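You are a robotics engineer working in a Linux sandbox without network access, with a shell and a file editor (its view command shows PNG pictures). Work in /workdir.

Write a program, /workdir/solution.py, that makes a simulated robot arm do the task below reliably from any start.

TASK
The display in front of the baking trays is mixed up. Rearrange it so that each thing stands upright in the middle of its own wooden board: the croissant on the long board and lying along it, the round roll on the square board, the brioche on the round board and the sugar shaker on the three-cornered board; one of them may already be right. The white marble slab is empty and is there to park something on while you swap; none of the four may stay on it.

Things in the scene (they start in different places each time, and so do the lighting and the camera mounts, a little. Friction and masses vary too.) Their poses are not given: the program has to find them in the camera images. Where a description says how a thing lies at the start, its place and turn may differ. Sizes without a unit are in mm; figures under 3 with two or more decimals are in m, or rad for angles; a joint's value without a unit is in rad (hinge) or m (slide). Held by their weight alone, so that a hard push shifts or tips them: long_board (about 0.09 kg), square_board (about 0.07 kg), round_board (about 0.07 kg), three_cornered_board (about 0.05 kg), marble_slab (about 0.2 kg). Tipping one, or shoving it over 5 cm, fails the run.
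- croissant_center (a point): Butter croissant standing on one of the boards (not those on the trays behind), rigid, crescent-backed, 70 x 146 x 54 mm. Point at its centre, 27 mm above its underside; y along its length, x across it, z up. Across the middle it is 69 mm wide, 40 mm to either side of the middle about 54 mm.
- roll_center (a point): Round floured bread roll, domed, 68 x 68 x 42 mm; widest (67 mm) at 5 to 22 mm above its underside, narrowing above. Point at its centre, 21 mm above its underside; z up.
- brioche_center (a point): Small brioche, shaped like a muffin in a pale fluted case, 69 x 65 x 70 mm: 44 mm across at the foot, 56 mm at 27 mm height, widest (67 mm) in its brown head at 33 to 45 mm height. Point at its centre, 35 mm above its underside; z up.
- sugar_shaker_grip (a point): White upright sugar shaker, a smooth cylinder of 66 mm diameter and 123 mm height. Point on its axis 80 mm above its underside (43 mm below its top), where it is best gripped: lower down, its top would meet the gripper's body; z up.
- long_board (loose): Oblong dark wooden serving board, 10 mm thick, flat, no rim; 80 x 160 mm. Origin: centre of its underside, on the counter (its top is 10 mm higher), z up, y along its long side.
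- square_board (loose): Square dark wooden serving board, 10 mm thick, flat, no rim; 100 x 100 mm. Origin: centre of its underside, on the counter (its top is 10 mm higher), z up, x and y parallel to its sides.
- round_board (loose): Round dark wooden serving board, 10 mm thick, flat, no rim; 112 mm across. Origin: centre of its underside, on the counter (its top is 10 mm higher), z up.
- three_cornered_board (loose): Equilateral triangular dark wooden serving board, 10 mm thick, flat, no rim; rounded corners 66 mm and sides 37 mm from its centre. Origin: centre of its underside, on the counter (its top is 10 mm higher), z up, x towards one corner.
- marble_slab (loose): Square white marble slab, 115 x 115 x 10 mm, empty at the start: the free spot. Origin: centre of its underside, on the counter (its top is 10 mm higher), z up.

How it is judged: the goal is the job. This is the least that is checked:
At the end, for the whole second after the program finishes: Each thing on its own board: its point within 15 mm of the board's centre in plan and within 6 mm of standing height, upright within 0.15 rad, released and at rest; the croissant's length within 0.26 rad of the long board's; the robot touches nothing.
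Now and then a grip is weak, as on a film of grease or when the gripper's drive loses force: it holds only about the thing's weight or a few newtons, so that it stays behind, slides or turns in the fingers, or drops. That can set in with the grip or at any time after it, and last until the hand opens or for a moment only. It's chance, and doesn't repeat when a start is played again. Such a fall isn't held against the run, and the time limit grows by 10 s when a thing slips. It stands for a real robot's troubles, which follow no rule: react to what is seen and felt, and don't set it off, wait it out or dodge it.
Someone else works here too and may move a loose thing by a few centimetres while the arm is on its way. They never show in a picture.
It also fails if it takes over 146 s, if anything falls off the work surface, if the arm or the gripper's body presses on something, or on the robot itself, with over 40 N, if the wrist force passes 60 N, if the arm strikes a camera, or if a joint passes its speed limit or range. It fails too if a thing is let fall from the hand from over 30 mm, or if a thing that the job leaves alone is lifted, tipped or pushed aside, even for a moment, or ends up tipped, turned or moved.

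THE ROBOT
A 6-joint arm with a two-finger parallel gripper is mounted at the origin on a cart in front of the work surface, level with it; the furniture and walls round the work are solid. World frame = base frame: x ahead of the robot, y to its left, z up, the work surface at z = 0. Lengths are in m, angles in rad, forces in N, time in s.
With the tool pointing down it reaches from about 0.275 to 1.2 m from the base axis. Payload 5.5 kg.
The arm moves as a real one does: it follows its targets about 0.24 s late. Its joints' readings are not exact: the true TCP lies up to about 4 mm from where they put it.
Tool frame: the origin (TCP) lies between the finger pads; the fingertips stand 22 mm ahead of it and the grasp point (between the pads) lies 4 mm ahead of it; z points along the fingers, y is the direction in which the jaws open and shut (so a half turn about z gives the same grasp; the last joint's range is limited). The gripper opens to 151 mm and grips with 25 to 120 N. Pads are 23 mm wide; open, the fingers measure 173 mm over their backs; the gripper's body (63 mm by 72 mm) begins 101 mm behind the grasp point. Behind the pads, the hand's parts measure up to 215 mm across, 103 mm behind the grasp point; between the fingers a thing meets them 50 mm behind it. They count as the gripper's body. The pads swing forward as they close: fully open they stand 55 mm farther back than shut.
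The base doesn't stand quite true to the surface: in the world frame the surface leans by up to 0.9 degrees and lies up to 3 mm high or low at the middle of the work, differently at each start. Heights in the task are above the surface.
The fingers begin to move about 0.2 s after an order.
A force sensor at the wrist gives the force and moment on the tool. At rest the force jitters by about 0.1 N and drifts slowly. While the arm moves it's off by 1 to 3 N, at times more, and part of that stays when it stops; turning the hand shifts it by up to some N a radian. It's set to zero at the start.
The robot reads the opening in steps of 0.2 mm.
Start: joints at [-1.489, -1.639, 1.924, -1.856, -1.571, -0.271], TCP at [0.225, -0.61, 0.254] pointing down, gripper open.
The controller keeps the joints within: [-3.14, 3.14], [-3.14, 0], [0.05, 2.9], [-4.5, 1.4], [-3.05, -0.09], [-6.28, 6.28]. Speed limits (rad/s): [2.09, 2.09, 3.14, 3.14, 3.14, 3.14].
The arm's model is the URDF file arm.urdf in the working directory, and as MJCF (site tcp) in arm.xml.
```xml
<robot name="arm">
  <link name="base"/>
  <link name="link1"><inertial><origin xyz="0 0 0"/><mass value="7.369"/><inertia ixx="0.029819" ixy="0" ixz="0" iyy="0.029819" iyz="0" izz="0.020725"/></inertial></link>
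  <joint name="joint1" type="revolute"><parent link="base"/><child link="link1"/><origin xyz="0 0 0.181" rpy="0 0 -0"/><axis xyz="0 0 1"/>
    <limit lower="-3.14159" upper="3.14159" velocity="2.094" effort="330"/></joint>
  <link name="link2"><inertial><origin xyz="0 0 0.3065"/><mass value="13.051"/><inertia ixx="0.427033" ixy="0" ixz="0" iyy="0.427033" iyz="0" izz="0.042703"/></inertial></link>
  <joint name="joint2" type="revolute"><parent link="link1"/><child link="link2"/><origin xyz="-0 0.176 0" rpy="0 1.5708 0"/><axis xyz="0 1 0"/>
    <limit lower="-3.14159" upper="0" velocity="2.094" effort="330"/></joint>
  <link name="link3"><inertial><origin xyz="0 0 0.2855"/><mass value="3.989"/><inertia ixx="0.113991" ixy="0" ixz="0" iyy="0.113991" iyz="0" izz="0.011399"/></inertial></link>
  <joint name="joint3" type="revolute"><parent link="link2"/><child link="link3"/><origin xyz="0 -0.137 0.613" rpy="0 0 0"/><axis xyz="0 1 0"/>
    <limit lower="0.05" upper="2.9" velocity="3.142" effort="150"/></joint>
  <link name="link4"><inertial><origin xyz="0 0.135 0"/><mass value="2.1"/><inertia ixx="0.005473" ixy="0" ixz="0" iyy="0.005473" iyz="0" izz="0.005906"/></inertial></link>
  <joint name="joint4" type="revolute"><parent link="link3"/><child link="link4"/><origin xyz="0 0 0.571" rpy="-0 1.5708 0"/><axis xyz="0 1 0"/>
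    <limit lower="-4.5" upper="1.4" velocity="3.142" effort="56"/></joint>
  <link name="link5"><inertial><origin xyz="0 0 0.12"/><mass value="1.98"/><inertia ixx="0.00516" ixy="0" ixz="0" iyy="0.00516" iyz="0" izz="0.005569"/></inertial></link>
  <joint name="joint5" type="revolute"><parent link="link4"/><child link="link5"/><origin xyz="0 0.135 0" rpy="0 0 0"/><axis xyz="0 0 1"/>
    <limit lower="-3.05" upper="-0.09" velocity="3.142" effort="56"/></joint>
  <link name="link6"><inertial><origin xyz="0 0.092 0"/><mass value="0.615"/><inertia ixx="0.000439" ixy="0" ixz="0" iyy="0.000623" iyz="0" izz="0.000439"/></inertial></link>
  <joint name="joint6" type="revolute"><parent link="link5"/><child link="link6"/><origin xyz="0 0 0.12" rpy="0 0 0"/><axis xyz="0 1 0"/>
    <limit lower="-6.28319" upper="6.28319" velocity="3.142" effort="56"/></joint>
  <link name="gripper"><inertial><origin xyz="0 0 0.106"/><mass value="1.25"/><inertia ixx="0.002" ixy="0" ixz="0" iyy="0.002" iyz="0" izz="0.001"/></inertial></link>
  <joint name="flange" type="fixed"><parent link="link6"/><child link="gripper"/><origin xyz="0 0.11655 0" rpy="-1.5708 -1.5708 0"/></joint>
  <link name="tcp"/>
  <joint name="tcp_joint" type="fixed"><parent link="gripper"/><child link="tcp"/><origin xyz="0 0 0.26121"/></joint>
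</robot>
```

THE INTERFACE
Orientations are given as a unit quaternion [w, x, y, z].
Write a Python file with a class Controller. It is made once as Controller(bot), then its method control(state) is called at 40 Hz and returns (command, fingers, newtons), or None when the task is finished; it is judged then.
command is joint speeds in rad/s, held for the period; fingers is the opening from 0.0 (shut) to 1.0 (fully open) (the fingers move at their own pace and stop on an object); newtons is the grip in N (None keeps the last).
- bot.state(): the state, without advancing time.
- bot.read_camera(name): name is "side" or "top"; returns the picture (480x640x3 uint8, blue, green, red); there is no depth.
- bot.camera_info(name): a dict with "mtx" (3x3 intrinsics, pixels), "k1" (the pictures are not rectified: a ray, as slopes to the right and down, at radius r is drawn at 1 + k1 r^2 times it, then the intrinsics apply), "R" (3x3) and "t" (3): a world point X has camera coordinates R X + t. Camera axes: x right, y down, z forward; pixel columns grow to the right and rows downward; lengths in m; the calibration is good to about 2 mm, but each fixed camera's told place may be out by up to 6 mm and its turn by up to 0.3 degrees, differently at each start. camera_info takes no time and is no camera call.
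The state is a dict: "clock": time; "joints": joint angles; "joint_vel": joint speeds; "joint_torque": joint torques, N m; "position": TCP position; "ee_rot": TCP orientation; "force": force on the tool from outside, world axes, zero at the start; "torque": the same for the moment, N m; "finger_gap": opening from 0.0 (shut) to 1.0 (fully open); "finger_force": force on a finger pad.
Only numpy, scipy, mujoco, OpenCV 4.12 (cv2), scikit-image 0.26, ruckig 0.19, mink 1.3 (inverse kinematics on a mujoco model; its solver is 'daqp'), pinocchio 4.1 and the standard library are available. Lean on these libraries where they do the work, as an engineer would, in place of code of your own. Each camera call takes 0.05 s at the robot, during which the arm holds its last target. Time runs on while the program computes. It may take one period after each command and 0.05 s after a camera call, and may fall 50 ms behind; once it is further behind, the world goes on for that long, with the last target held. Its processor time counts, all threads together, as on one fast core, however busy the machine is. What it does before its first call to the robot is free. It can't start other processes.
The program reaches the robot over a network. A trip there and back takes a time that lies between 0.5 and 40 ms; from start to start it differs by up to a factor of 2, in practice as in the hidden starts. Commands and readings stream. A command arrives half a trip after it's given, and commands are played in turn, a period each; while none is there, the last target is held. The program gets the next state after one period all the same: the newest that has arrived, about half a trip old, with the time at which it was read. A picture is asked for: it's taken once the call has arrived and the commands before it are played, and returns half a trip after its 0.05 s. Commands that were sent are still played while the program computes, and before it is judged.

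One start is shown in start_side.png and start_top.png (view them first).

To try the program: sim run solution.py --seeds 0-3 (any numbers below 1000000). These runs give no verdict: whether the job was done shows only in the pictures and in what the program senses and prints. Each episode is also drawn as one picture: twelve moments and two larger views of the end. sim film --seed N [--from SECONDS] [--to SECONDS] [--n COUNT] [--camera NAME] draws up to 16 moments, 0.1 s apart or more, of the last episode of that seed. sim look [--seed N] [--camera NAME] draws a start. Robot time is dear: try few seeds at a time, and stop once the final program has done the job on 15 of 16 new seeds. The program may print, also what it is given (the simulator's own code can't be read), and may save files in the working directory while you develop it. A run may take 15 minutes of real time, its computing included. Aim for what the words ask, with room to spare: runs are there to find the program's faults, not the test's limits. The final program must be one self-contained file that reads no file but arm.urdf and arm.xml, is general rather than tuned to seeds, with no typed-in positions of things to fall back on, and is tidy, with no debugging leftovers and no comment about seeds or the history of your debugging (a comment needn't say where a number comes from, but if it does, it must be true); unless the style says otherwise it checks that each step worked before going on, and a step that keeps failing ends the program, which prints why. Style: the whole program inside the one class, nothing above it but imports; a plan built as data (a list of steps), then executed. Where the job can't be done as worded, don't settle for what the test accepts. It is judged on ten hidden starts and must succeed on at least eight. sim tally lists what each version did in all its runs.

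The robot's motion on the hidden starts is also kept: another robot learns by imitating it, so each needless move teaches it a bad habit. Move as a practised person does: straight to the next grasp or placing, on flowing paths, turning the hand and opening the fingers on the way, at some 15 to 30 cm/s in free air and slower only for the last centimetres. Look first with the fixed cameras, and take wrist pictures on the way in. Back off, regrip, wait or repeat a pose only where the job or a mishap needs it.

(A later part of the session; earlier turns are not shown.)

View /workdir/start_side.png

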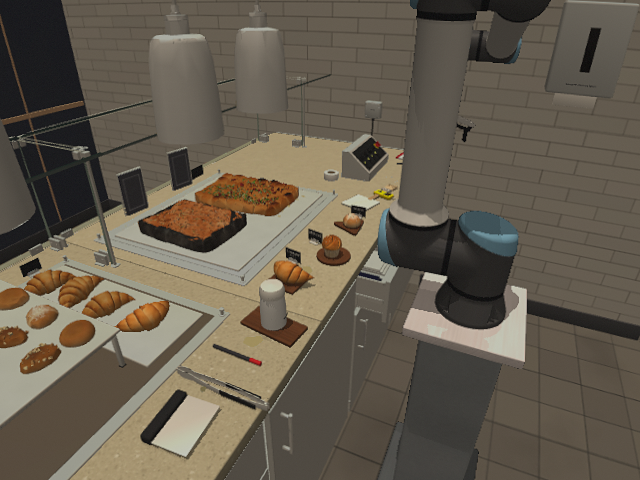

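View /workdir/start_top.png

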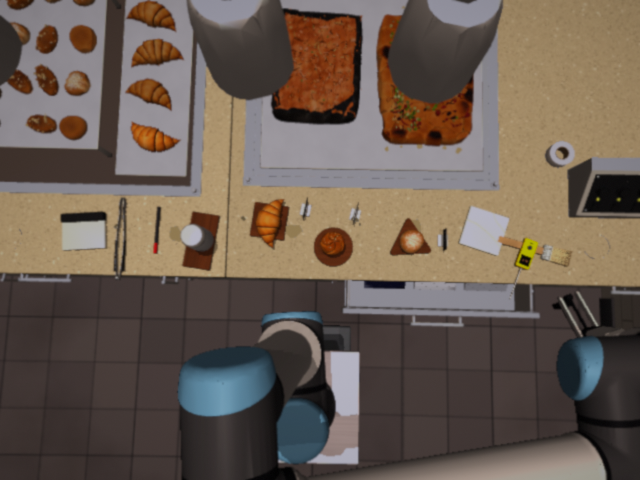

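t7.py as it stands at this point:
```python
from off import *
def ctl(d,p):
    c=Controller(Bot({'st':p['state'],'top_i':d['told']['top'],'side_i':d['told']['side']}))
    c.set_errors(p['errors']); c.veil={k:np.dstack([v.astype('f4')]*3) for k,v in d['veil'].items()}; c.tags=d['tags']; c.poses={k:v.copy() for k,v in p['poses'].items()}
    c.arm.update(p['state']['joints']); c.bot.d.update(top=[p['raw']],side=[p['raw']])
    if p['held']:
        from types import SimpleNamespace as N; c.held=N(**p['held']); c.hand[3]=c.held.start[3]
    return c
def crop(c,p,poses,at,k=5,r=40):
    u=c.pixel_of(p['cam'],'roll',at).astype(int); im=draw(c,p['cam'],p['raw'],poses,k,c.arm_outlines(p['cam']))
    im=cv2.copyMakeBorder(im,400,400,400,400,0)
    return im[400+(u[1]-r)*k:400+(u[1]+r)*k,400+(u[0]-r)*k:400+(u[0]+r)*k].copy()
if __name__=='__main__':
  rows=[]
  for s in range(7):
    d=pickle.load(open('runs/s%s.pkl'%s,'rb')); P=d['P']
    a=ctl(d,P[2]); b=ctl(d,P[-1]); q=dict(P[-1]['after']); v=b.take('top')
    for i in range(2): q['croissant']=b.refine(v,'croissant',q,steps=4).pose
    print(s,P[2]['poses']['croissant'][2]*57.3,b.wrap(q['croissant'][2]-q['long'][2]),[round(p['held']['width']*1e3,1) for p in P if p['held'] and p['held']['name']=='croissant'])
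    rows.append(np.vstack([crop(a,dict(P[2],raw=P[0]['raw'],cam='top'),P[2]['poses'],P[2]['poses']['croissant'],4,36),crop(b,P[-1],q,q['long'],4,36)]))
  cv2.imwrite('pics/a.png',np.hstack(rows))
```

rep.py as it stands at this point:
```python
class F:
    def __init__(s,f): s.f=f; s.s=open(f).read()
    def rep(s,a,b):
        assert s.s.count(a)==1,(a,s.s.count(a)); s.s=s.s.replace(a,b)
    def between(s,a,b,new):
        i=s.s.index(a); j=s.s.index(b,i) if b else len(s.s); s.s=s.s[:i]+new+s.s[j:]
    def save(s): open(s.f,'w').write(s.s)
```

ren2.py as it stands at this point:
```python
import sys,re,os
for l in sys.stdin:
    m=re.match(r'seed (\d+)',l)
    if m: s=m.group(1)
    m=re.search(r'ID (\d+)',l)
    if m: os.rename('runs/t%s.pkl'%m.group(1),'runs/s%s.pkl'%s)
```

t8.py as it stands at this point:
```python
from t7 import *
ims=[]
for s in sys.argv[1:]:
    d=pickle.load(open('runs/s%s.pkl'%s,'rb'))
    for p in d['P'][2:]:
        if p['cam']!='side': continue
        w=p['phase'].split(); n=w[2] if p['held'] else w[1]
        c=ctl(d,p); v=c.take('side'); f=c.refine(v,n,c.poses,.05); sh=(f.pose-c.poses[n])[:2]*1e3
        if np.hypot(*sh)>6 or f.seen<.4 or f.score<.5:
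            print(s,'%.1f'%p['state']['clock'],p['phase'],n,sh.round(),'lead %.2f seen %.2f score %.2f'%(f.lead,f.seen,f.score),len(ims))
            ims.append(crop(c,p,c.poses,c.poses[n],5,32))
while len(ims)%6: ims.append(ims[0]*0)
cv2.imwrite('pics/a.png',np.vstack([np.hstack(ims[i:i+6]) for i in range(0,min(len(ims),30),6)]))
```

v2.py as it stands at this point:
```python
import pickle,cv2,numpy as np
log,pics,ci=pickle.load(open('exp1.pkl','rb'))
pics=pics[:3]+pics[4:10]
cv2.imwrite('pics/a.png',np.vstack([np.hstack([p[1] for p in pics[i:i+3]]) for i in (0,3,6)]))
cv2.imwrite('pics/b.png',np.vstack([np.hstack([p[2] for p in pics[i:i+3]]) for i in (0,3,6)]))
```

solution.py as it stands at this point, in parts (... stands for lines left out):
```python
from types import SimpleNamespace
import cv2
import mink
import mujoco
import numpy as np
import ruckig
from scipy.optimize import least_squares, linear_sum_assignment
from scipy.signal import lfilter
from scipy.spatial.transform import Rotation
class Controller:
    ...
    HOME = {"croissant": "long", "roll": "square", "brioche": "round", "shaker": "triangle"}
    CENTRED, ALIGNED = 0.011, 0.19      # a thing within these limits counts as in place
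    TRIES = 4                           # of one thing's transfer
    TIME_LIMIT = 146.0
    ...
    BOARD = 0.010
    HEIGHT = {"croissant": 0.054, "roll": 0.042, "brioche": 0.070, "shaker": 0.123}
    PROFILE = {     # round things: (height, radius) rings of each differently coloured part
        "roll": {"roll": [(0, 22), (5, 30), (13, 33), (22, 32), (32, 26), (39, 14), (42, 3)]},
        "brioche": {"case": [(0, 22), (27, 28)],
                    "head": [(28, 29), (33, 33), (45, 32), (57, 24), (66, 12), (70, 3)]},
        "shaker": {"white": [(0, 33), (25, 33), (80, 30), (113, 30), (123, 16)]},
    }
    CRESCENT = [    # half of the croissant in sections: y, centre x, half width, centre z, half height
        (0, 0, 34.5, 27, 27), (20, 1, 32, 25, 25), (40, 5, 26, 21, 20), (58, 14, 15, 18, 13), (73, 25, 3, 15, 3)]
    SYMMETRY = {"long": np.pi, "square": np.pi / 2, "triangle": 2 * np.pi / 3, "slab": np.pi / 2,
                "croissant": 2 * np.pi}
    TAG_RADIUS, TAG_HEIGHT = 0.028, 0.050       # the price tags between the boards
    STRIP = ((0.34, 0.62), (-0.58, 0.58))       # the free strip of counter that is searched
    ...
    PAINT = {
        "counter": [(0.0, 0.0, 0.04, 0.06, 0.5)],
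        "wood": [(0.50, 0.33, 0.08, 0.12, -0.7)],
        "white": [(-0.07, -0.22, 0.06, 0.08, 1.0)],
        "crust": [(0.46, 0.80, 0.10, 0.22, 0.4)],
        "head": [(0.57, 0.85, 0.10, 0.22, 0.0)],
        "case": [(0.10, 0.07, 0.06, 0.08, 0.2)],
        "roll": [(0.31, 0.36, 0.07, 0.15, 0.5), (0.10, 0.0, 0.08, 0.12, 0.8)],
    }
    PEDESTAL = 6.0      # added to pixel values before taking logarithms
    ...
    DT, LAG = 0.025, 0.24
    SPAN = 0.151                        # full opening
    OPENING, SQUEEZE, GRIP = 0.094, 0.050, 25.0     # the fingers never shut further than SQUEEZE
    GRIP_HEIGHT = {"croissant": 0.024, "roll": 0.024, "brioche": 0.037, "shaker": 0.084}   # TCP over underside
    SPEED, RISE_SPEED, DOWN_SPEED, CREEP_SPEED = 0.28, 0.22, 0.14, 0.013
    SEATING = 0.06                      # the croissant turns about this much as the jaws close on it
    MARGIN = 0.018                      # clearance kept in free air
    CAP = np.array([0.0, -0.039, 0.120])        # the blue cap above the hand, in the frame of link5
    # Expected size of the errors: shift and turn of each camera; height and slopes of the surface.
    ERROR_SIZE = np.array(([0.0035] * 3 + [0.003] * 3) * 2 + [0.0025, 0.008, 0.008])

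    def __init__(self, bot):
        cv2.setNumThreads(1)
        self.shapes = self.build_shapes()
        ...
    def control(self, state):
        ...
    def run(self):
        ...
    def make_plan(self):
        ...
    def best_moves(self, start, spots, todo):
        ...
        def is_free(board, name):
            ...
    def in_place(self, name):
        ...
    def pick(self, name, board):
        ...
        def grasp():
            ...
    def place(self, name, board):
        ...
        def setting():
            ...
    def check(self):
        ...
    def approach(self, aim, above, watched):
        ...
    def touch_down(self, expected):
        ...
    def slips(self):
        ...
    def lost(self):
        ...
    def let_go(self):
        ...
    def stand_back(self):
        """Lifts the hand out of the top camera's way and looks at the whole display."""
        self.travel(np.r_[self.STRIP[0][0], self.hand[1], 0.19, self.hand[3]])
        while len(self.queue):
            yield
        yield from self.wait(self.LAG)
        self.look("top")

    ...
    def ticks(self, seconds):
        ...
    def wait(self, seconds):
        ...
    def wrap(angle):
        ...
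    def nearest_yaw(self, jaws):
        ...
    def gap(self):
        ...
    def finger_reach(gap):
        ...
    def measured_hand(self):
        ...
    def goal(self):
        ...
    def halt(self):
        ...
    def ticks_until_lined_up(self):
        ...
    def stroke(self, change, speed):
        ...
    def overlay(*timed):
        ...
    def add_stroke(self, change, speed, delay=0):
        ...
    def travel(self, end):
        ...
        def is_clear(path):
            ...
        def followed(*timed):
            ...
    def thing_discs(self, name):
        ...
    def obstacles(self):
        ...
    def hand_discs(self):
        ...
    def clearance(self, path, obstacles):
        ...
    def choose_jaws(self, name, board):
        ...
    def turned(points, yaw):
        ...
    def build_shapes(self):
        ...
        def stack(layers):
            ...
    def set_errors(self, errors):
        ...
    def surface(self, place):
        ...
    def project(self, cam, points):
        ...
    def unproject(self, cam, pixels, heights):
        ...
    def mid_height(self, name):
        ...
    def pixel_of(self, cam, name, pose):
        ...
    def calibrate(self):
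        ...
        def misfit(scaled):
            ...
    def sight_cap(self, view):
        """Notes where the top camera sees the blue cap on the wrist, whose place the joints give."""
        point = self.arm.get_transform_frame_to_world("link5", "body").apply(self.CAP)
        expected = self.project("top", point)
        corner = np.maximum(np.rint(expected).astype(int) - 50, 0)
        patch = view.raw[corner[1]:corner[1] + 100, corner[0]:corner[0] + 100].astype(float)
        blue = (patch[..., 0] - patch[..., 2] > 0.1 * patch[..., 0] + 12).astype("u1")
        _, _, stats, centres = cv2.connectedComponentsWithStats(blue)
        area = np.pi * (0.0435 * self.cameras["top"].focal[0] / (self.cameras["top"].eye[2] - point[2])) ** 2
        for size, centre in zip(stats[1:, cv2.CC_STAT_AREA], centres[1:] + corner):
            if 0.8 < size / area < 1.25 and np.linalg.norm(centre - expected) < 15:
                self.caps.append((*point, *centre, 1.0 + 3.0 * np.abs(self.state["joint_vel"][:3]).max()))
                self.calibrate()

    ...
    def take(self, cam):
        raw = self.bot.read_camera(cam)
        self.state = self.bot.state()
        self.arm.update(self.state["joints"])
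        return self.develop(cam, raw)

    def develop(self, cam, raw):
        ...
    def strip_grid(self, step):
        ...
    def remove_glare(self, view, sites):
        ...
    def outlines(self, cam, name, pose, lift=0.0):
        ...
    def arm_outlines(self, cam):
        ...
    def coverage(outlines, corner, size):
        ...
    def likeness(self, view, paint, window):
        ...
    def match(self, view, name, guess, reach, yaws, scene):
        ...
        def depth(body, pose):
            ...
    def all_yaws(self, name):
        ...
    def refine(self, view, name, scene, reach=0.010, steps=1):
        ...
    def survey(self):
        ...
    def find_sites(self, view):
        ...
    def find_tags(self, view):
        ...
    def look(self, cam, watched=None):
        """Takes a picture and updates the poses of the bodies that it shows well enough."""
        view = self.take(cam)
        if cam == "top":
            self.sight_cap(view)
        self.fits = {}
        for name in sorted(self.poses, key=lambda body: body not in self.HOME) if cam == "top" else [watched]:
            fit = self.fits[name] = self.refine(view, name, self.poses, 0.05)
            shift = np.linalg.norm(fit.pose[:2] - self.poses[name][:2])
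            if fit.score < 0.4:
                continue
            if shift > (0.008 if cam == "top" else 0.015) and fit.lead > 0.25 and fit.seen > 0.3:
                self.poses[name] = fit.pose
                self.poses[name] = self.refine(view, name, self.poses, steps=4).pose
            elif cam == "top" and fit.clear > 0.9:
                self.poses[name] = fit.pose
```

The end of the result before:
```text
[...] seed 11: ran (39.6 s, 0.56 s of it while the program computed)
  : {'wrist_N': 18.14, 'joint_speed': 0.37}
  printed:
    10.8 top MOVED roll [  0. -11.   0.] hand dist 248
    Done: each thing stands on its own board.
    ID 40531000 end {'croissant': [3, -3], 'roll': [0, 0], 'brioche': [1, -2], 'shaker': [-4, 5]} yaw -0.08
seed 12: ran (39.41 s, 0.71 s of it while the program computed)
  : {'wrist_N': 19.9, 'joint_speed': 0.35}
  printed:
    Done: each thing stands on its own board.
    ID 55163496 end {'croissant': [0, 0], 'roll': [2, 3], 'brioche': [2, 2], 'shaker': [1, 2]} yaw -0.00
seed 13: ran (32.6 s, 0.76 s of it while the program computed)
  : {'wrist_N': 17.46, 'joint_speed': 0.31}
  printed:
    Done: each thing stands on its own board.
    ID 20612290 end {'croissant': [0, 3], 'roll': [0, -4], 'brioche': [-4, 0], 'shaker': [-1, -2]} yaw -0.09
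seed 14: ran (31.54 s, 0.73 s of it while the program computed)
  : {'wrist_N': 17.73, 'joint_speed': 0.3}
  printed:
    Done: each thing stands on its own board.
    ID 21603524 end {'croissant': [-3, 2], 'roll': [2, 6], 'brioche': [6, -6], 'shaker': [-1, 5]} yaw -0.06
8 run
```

```bash
cd /workdir; cat > t9.py <<'E'
from t7 import *
rows=[]
for s in sys.argv[1:]:
    d=pickle.load(open('runs/s%s.pkl'%s,'rb')); P=d['P']; c=ctl(d,P[-1])
    g=c.project('top',np.mgrid[.62:.34:-.0015,.62:-.62:-.0015,0:1][...,0].transpose(1,2,0)).astype('f4')
    a,b=[cv2.remap(p['raw'],g,None,cv2.INTER_LINEAR) for p in(P[0],P[-1])]
    im=np.dstack([b[...,1],b[...,1],a[...,1]]); cv2.putText(im,s,(5,20),0,.7,(0,255,255),2); rows.append(im)
if len(rows)%2: rows.append(rows[0]*0)
cv2.imwrite('pics/b.png',np.vstack([np.hstack(rows[i:i+2]) for i in range(0,len(rows),2)]))
E
python3 t9.py $(seq 0 14); python3 t8.py 7 8 9 10 11 12 13 14
```

View /workdir/pics/b.png

View /workdir/pics/a.png

```text
7 8.2 place brioche slab brioche [  2. -11.] lead 0.49 seen 0.55 score 1.46 0
7 23.5 place croissant long croissant [5. 5.] lead 0.12 seen 0.65 score 1.49 1
7 26.6 pick roll square roll [-1.  8.] lead 0.06 seen 1.00 score 1.02 2
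8 9.2 place croissant slab croissant [6. 0.] lead 0.13 seen 0.56 score 1.76 3
8 10.7 pick roll square roll [-2. 11.] lead 0.17 seen 1.00 score 1.05 4
8 19.3 pick shaker triangle shaker [  4. -14.] lead 0.02 seen 0.99 score 1.74 5
8 24.6 place shaker triangle shaker [-5. -5.] lead 0.23 seen 0.88 score 1.81 6
8 30.6 place croissant long long [-2.  7.] lead 0.08 seen 0.76 score 1.15 7
9 4.0 pick croissant slab croissant [-3.  5.] lead 0.15 seen 1.00 score 1.65 8
9 16.9 place roll square roll [-5.  2.] lead 0.19 seen 0.33 score 1.54 9
9 22.5 place shaker triangle triangle [2. 9.] lead 0.13 seen 0.80 score 1.53 10
9 25.7 pick croissant long croissant [5. 5.] lead 0.12 seen 0.72 score 1.81 11
9 32.4 place croissant long croissant [-18.   5.] lead 0.16 seen 0.67 score 1.35 12
10 7.9 place brioche slab brioche [  6. -10.] lead 0.32 seen 0.94 score 1.64 13
10 13.2 place shaker triangle triangle [-3.  9.] lead 0.20 seen 0.67 score 1.39 14
10 16.7 pick croissant long croissant [-1.  7.] lead 0.04 seen 0.98 score 1.44 15
10 19.4 place croissant long long [2. 4.] lead 0.03 seen 0.92 score 0.27 16
10 21.0 place croissant long croissant [-14.  13.] lead 0.26 seen 0.69 score 1.49 17
10 24.6 pick roll square roll [-33.  13.] lead 0.25 seen 1.00 score 1.87 18
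10 28.6 place roll square square [-10.  23.] lead 0.31 seen 0.51 score 0.20 19
10 30.4 place roll square roll [-4.  8.] lead 0.04 seen 0.66 score 0.85 20
10 35.3 place brioche round round [ 4. -1.] lead 0.04 seen 1.00 score -0.04 21
10 36.9 place brioche round brioche [ 8. -3.] lead 0.03 seen 0.77 score 0.72 22
11 9.2 place roll slab roll [ 1. -7.] lead 0.21 seen 0.91 score 1.68 23
11 14.6 place brioche round round [-4.  5.] lead 0.05 seen 0.71 score 1.43 24
11 36.6 place roll square roll [-14.   8.] lead 0.24 seen 0.87 score 1.15 25
12 7.3 place croissant slab croissant [ 5. -5.] lead 0.06 seen 0.45 score 1.22 26
12 14.5 place roll square roll [1. 7.] lead 0.16 seen 0.94 score 1.23 27
12 30.0 pick croissant long croissant [ 6. -6.] lead 0.02 seen 0.98 score 1.43 28
12 36.4 place croissant long croissant [5. 5.] lead 0.11 seen 0.64 score 1.64 29
13 8.1 place croissant slab croissant [9. 0.] lead 0.16 seen 0.62 score 1.88 30
13 27.8 place croissant long long [0. 7.] lead 0.11 seen 0.68 score 1.20 31
14 8.3 place roll slab roll [-8.  1.] lead 0.39 seen 0.48 score 1.91 32
14 21.1 place croissant long croissant [-5.  6.] lead 0.12 seen 0.51 score 1.17 33
14 26.8 place roll square square [-4.  9.] lead 0.24 seen 0.28 score 1.89 34
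14 28.4 place roll square roll [ 2. 14.] lead 0.39 seen 0.45 score 1.67 35
```

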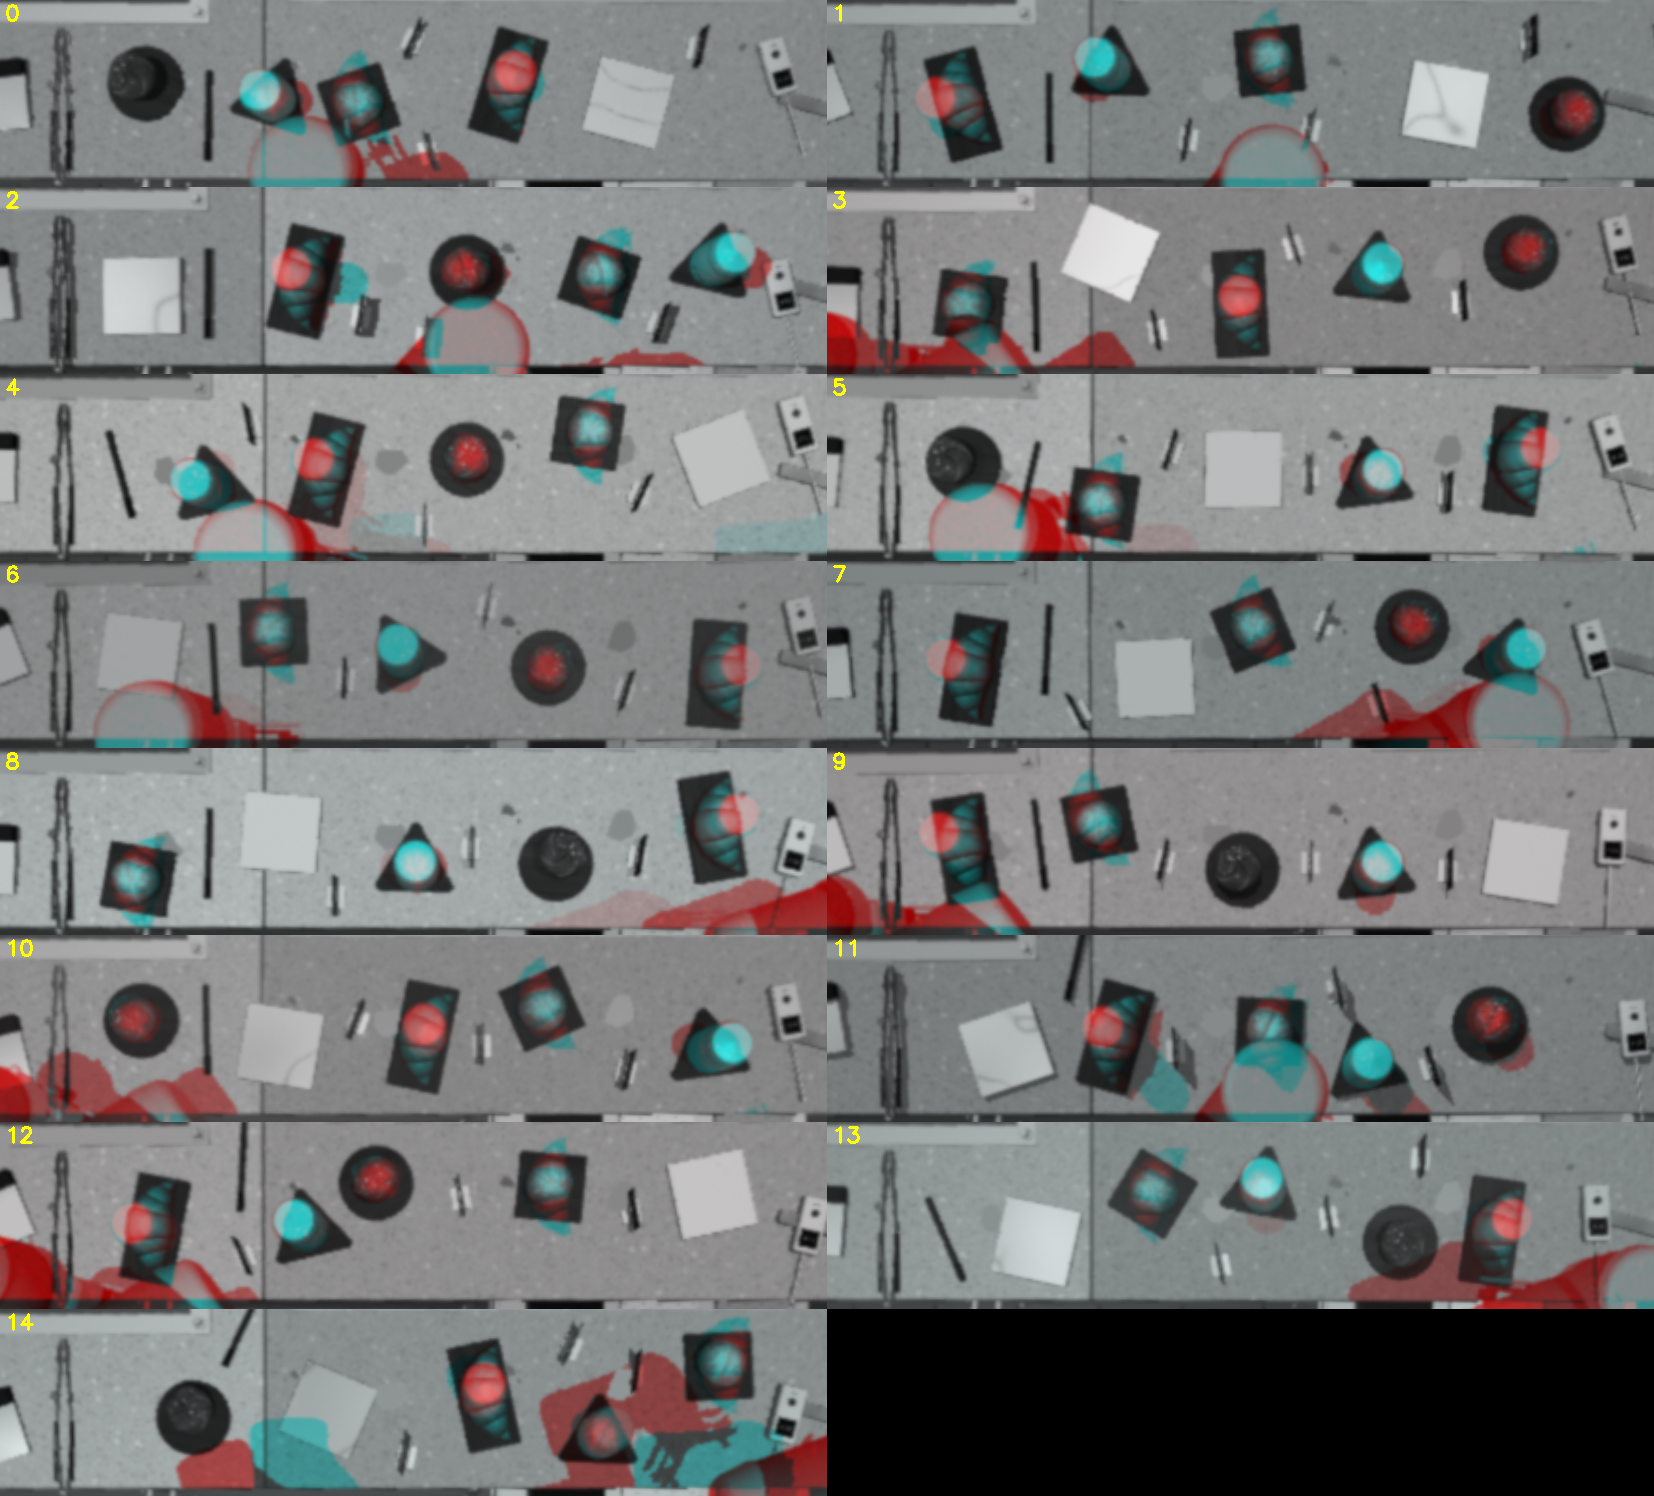

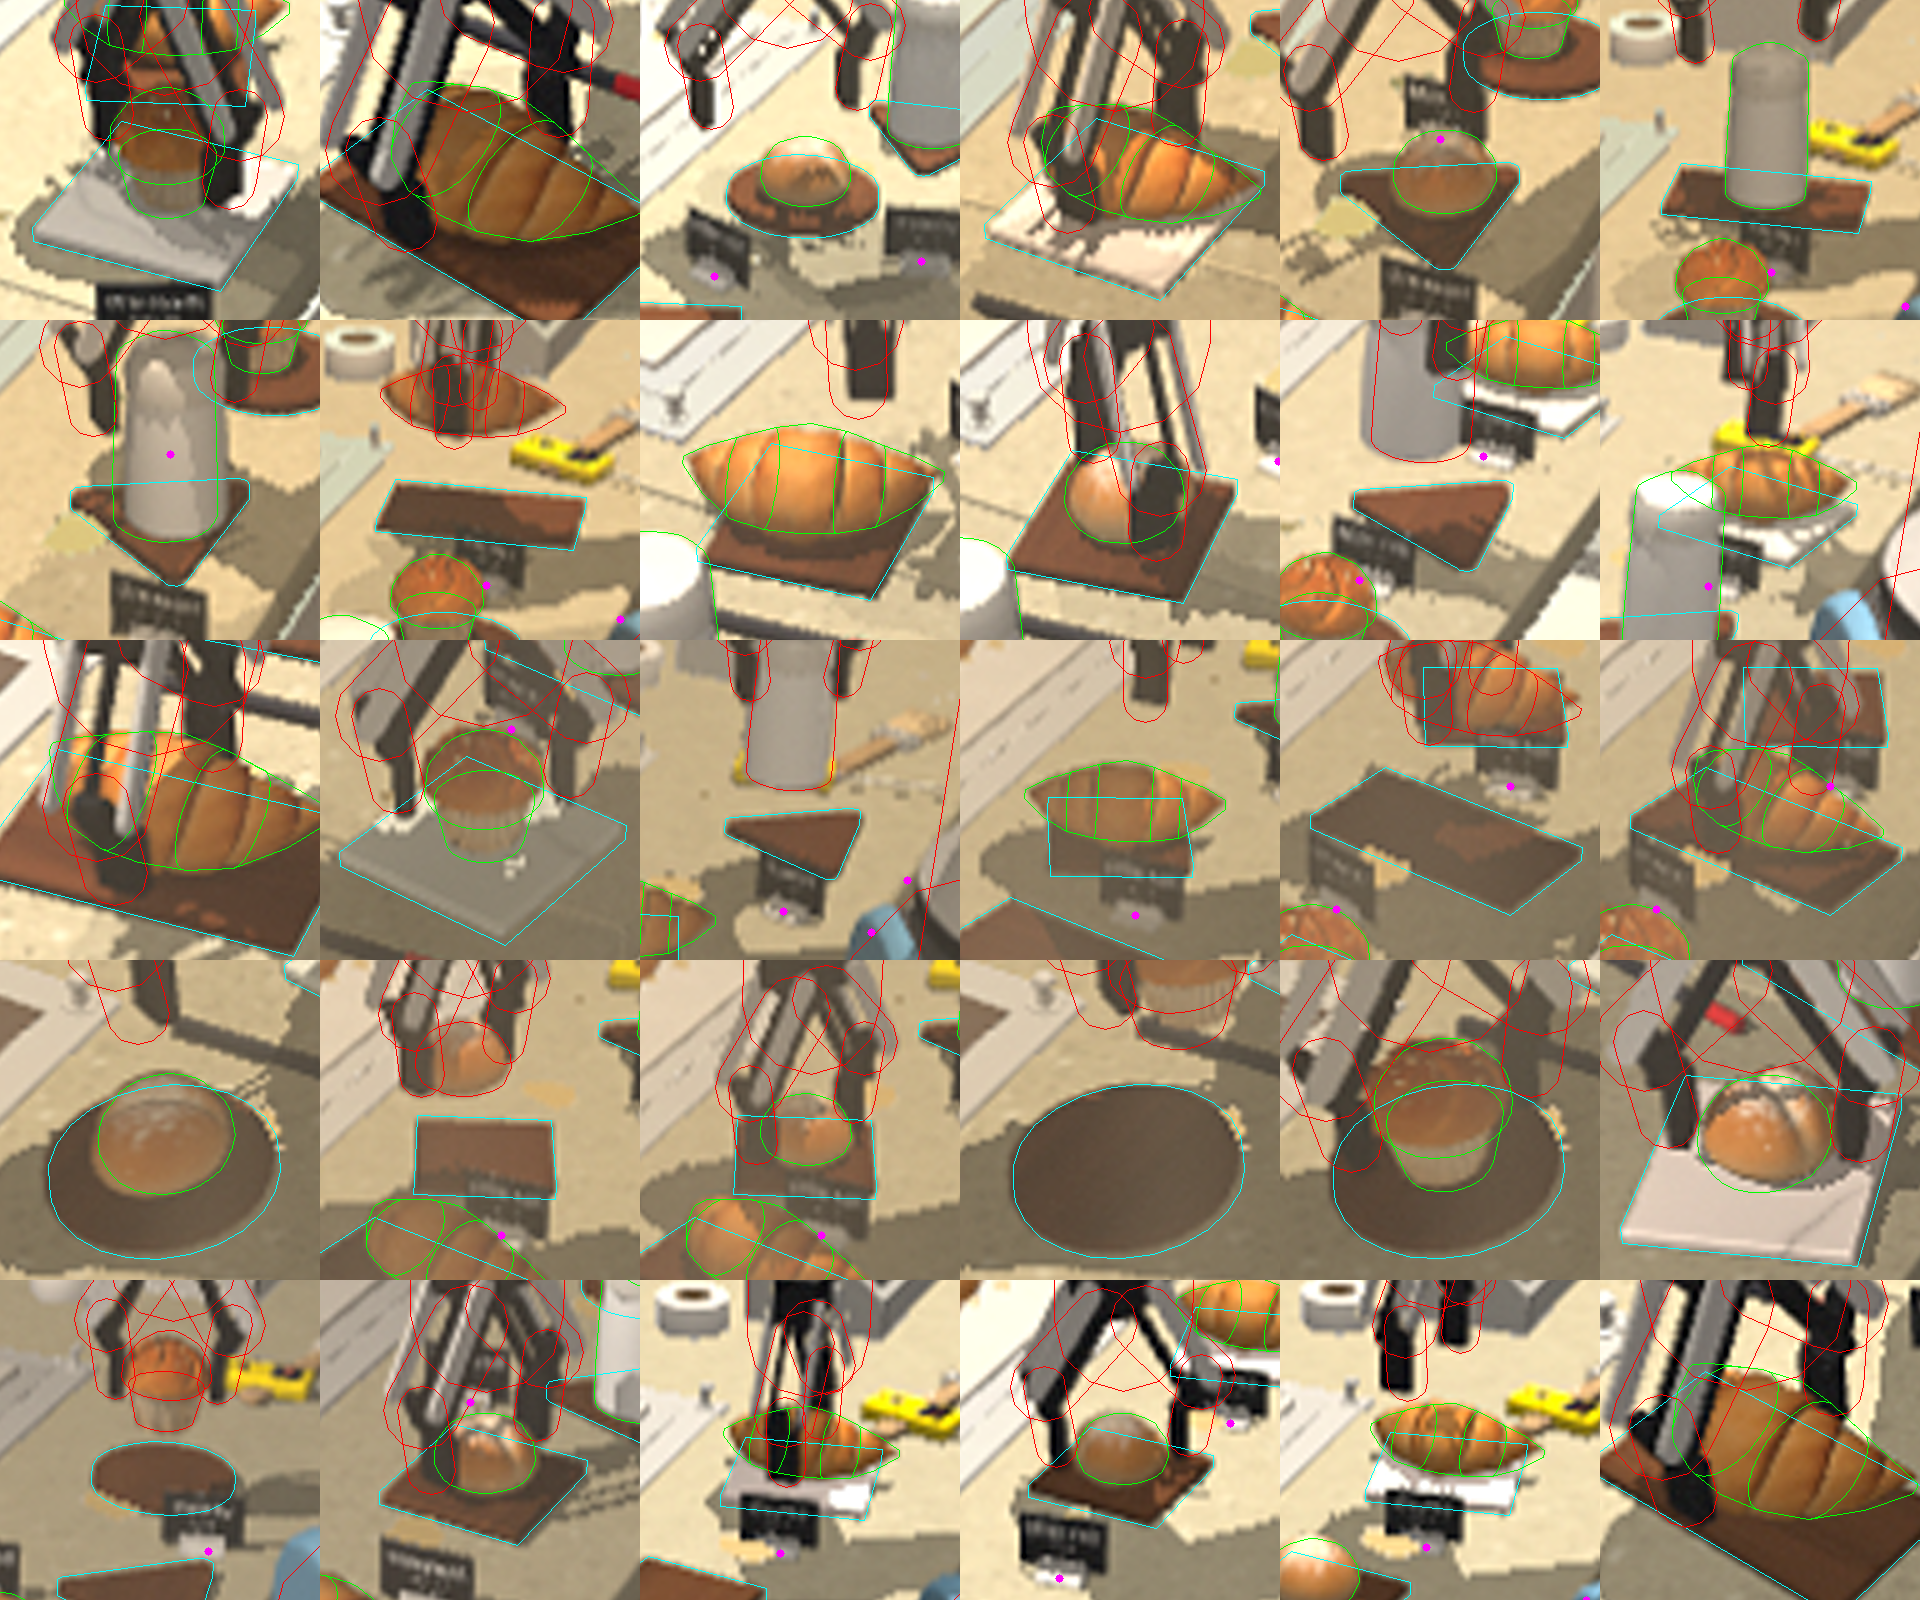

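```bash
cd /workdir; cat > t10.py <<'E'
from t7 import *
import itertools
E=[];rows=[];capr=[]
for s in sys.argv[1:]:
    d=pickle.load(open('runs/s%s.pkl'%s,'rb')); P=d['P']; E.append(d['errors'])
    c=ctl(d,P[-1]); c.set_errors(d['errors']); K=np.array(d['caps'])
    r=K[:,3:5]-c.project('top',K[:,:3]); capr+=list(np.c_[K[:,:3],r,K[:,5]])
    first=None
    for i,p in enumerate(P):
        if p['cam']=='side' and p['phase'].startswith('place') and not p['held']:
            n=p['phase'].split()[1]; h=p['state']['position'][:2]
            for q in P[i+1:]:
                if q['cam']=='top' and n in q['poses'] and q['fits'][n].clear>.9:
                    c2=ctl(d,q); c2.set_errors(q['errors2']); o=(q['after'][n][:2]-h)*1e3
                    from scipy.spatial.transform import Rotation as Ro
                    j=Ro.from_quat(p['state']['ee_rot'],scalar_first=True).apply([0,1,0])[:2]
                    rows.append((n,p['phase'].split()[2],o,o@j,o@[-j[1],j[0]],j,s)); break
print((np.array(E)*1e3).mean(0),'\n',(np.array(E)*1e3).std(0))
for n in c.HOME:
  for slab in (0,1):
    R=[r for r in rows if r[0]==n and (r[1]=='slab')==slab]
    if R: print(n,slab,'xy mean',np.mean([r[2] for r in R],0),'jaw',np.round([r[3] for r in R]).astype(int),'pad',np.round([r[4] for r in R]).astype(int))
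capr=np.array(capr); st=capr[:,5]<1.2
print('cap res still',capr[st,3:5].std(0),'moving',capr[~st,3:5].std(0))
for k in (3,4):
    A=np.c_[np.ones(st.sum()),capr[st,0]-.47,capr[st,1],capr[st,1]**2]; print(np.linalg.lstsq(A,capr[st,k],rcond=None)[0])
print([ (round(r[3],1),round(r[5],1)) for r in capr[~st][:30].tolist()])
E
python3 t10.py $(seq 3 14)
```

```text
[ 1.3  -0.31  0.33  0.93  0.67 -0.28  0.41  0.77  0.82  0.01  0.63  1.12  0.   -0.53  0.86] 
 [1.97 1.53 0.96 1.54 1.45 2.33 1.58 1.7  1.86 1.93 1.13 1.82 0.68 2.07 5.76]
croissant 0 xy mean [ -5.13 -59.4 ] jaw [ -1   1  -4 659  -2   0  -2  -1   0  -1  -1] pad [ -2   0   2 -95   2  -2   0   0   3  -3  -3]
croissant 1 xy mean [0.56 1.4 ] jaw [-4  1  2 -7  1] pad [2 1 3 1 4]
roll 0 xy mean [-0.77 -1.02] jaw [-1  1  4 -1  5  1 -1 -4  2 -3] pad [ 0 -1 -3 -1  3  7 -3 -1  5  4]
roll 1 xy mean [ 0.04 -7.51] jaw [ 1  2 -1  4  2] pad [ 8  8  9 11 -5]
brioche 0 xy mean [0.64 0.36] jaw [ 1 -1 -1  1 -1 -1 -3] pad [ 1 -1  2 -1  0  1 -1]
brioche 1 xy mean [ 0.88 -5.25] jaw [-2  1] pad [7 4]
shaker 0 xy mean [-0.51  0.61] jaw [ 0  3  2  0 -2  6  2 -1  0 -1  1 -1] pad [-2  0  1 -1 -6 -2 -1 -1 -3 -1  1 -1]
cap res still [0.68 0.48] moving [7.19 1.66]
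[-0.37 -2.88  1.45  0.56]
[ 0.22  2.27  0.89 -3.  ]
[(5.6, 2.3), (8.1, 2.4), (-7.4, 2.6), (5.5, 2.3), (7.1, 2.8), (6.0, 2.3), (5.0, 1.8), (7.8, 2.7), (-6.9, 2.7), (-9.6, 2.3), (6.2, 2.3), (6.7, 2.3), (-8.5, 2.4), (6.6, 2.5), (-9.0, 2.3), (6.4, 2.0), (7.6, 2.3), (7.2, 2.8), (-6.9, 2.4), (7.2, 2.1), (-9.2, 2.5), (7.6, 2.8), (7.1, 2.3), (7.0, 2.3), (-8.9, 2.5), (6.1, 2.1), (7.9, 2.6), (-7.7, 2.7), (8.3, 3.4), (-8.7, 2.3)]
```

```bash
cd /workdir; python3 - <<'E'
from rep import F
f=F('solution.py')
f.rep('''self.arm.update(self.state["joints"])''','''self.arm.update(self.state["joints"] - self.SHUTTER * self.state["joint_vel"])''')
f.rep("    SPAN = ","    SHUTTER = 0.05                      # a picture is this much older than the state that follows it\n    SPAN = ")
f.rep("-0.039, 0.120","-0.037, 0.120")
f.rep("1.0 + 3.0 * np.abs","1.0 + 2.0 * np.abs")
f.rep("if shift > (0.008 if cam == \"top\" else 0.015) and fit.lead > 0.25 and","if shift > (0.008 if cam == \"top\" else 0.015) and fit.lead > (0.25 if cam == \"top\" else 0.55) and")
f.rep("np.r_[self.STRIP[0][0], self.hand[1], 0.19,","np.r_[0.31, self.hand[1], 0.17,")
f.save()
E
cat > inj.py <<'E'

Base2 = Controller
class Controller(Base2):
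    def control(s, st):
        if not hasattr(s,'rng'):
            s.rng=np.random.default_rng(int(abs(s.told['top']['t'][0]*1e9))); s.done=set(); s.until=0; s.frac={n:s.rng.uniform(.15,.9) for n in s.HOME}
        r=super().control(st)
        if r is None: return r
        h=s.held
        if h and h.name not in s.done and len(s.done)<NDROP and (ONLY is None or h.name in ONLY):
            b=s.poses[s.phase.split()[2]][:2]
            if np.linalg.norm(st['position'][:2]-h.start[:2])>s.frac[h.name]*np.linalg.norm(b-h.start[:2]):
                s.done.add(h.name); s.until=st['clock']+.2; s.w=h.width+.003; print('%.2f INJECT'%st['clock'],h.name,st['position'].round(3),'under %.0f'%((st['position'][2]-h.height)*1e3))
        if st['clock']<s.until: return r[0],s.w/s.SPAN,r[2]
        if STOP and s.done and s.P[-1]['state']['clock']>s.until+1 and s.phase.startswith('pick'):
            s.job=iter(())
        return r
E
cat > goi.sh <<'E'
(cat solution.py devtail.py; echo "$2"; cat inj.py) > devi.py
sim run devi.py --seeds $1 > out.txt; python3 ren2.py < out.txt; sed 's/peaks (forces.*limit)//' out.txt | grep -v drawn
E
cat > t11.py <<'E'
from t7 import *
rows=[]
for s in sys.argv[1:]:
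    d=pickle.load(open('runs/s%s.pkl'%s,'rb')); P=d['P']; p=P[-1]; c=ctl(d,p)
    g=c.project('top',np.mgrid[.66:.3:-.0012,.6:-.6:-.0012,0:1][...,0].transpose(1,2,0)).astype('f4')
    im=cv2.remap(p['raw'],g,None,cv2.INTER_CUBIC); cv2.putText(im,s,(5,20),0,.7,(0,255,255),2); rows.append(im)
if len(rows)%2: rows.append(rows[0]*0)
cv2.imwrite('pics/b.png',np.vstack([np.hstack(rows[i:i+2]) for i in range(0,len(rows),2)]))
E
bash goi.sh 100-107 "NDROP=1;ONLY=None;STOP=1" | grep -E "INJ|seed|wrist|SLIP"; python3 t11.py $(seq 100 107)
```

View /workdir/pics/b.png

```text
seed 100: ran (10.17 s, 0.45 s of it while the program computed)
  : {'wrist_N': 7.54, 'joint_speed': 0.28}
    6.53 INJECT croissant [0.491 0.045 0.182] under 158
    6.75 SLIP place croissant slab ff 0.0 gap 69.9/67.7 [-0.036  0.578  0.148]
seed 101: ran (10.92 s, 0.42 s of it while the program computed)
  : {'wrist_N': 10.59, 'joint_speed': 0.34}
    7.34 INJECT roll [ 0.469 -0.202  0.127] under 102
    7.57 SLIP place roll slab ff 0.2 gap 65.8/63.7 [-0.023 -0.443  0.069]
seed 102: ran (7.84 s, 0.34 s of it while the program computed)
  : {'wrist_N': 9.33, 'joint_speed': 0.3}
    4.34 INJECT brioche [ 0.432 -0.194  0.056] under 19
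    4.57 SLIP place brioche round ff 0.0 gap 64.9/62.9 [-0.01  -0.005  0.033]
seed 103: ran (9.8 s, 0.5 s of it while the program computed)
  : {'wrist_N': 8.7, 'joint_speed': 0.29}
    6.00 INJECT roll [ 0.504 -0.206  0.133] under 108
    6.22 SLIP place roll slab ff 0.0 gap 70.1/68.0 [ 0.011 -0.227  0.099]
seed 104: ran (9.43 s, 0.33 s of it while the program computed)
  : {'wrist_N': 7.78, 'joint_speed': 0.3}
    5.91 INJECT brioche [ 0.455 -0.037  0.197] under 159
    6.13 SLIP place brioche slab ff 0.0 gap 65.8/63.7 [0.002 0.467 0.15 ]
seed 105: ran (9.0 s, 0.4 s of it while the program computed)
  : {'wrist_N': 6.49, 'joint_speed': 0.35}
    5.35 INJECT croissant [ 0.479 -0.265  0.104] under 80
    5.58 SLIP place croissant slab ff 0.0 gap 69.9/67.7 [0.013 0.235 0.071]
seed 106: ran (8.57 s, 0.38 s of it while the program computed)
  : {'wrist_N': 8.07, 'joint_speed': 0.36}
    5.01 INJECT croissant [ 0.477 -0.132  0.103] under 78
    5.23 SLIP place croissant slab ff 0.0 gap 69.9/67.7 [-0.023  0.14   0.07 ]
seed 107: ran (11.44 s, 0.41 s of it while the program computed)
  : {'wrist_N': 37.28, 'joint_speed': 0.38}
    7.88 INJECT croissant [ 0.446 -0.073  0.102] under 78
    8.11 SLIP place croissant slab ff 0.1 gap 69.4/67.2 [0.006 0.187 0.066]
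```

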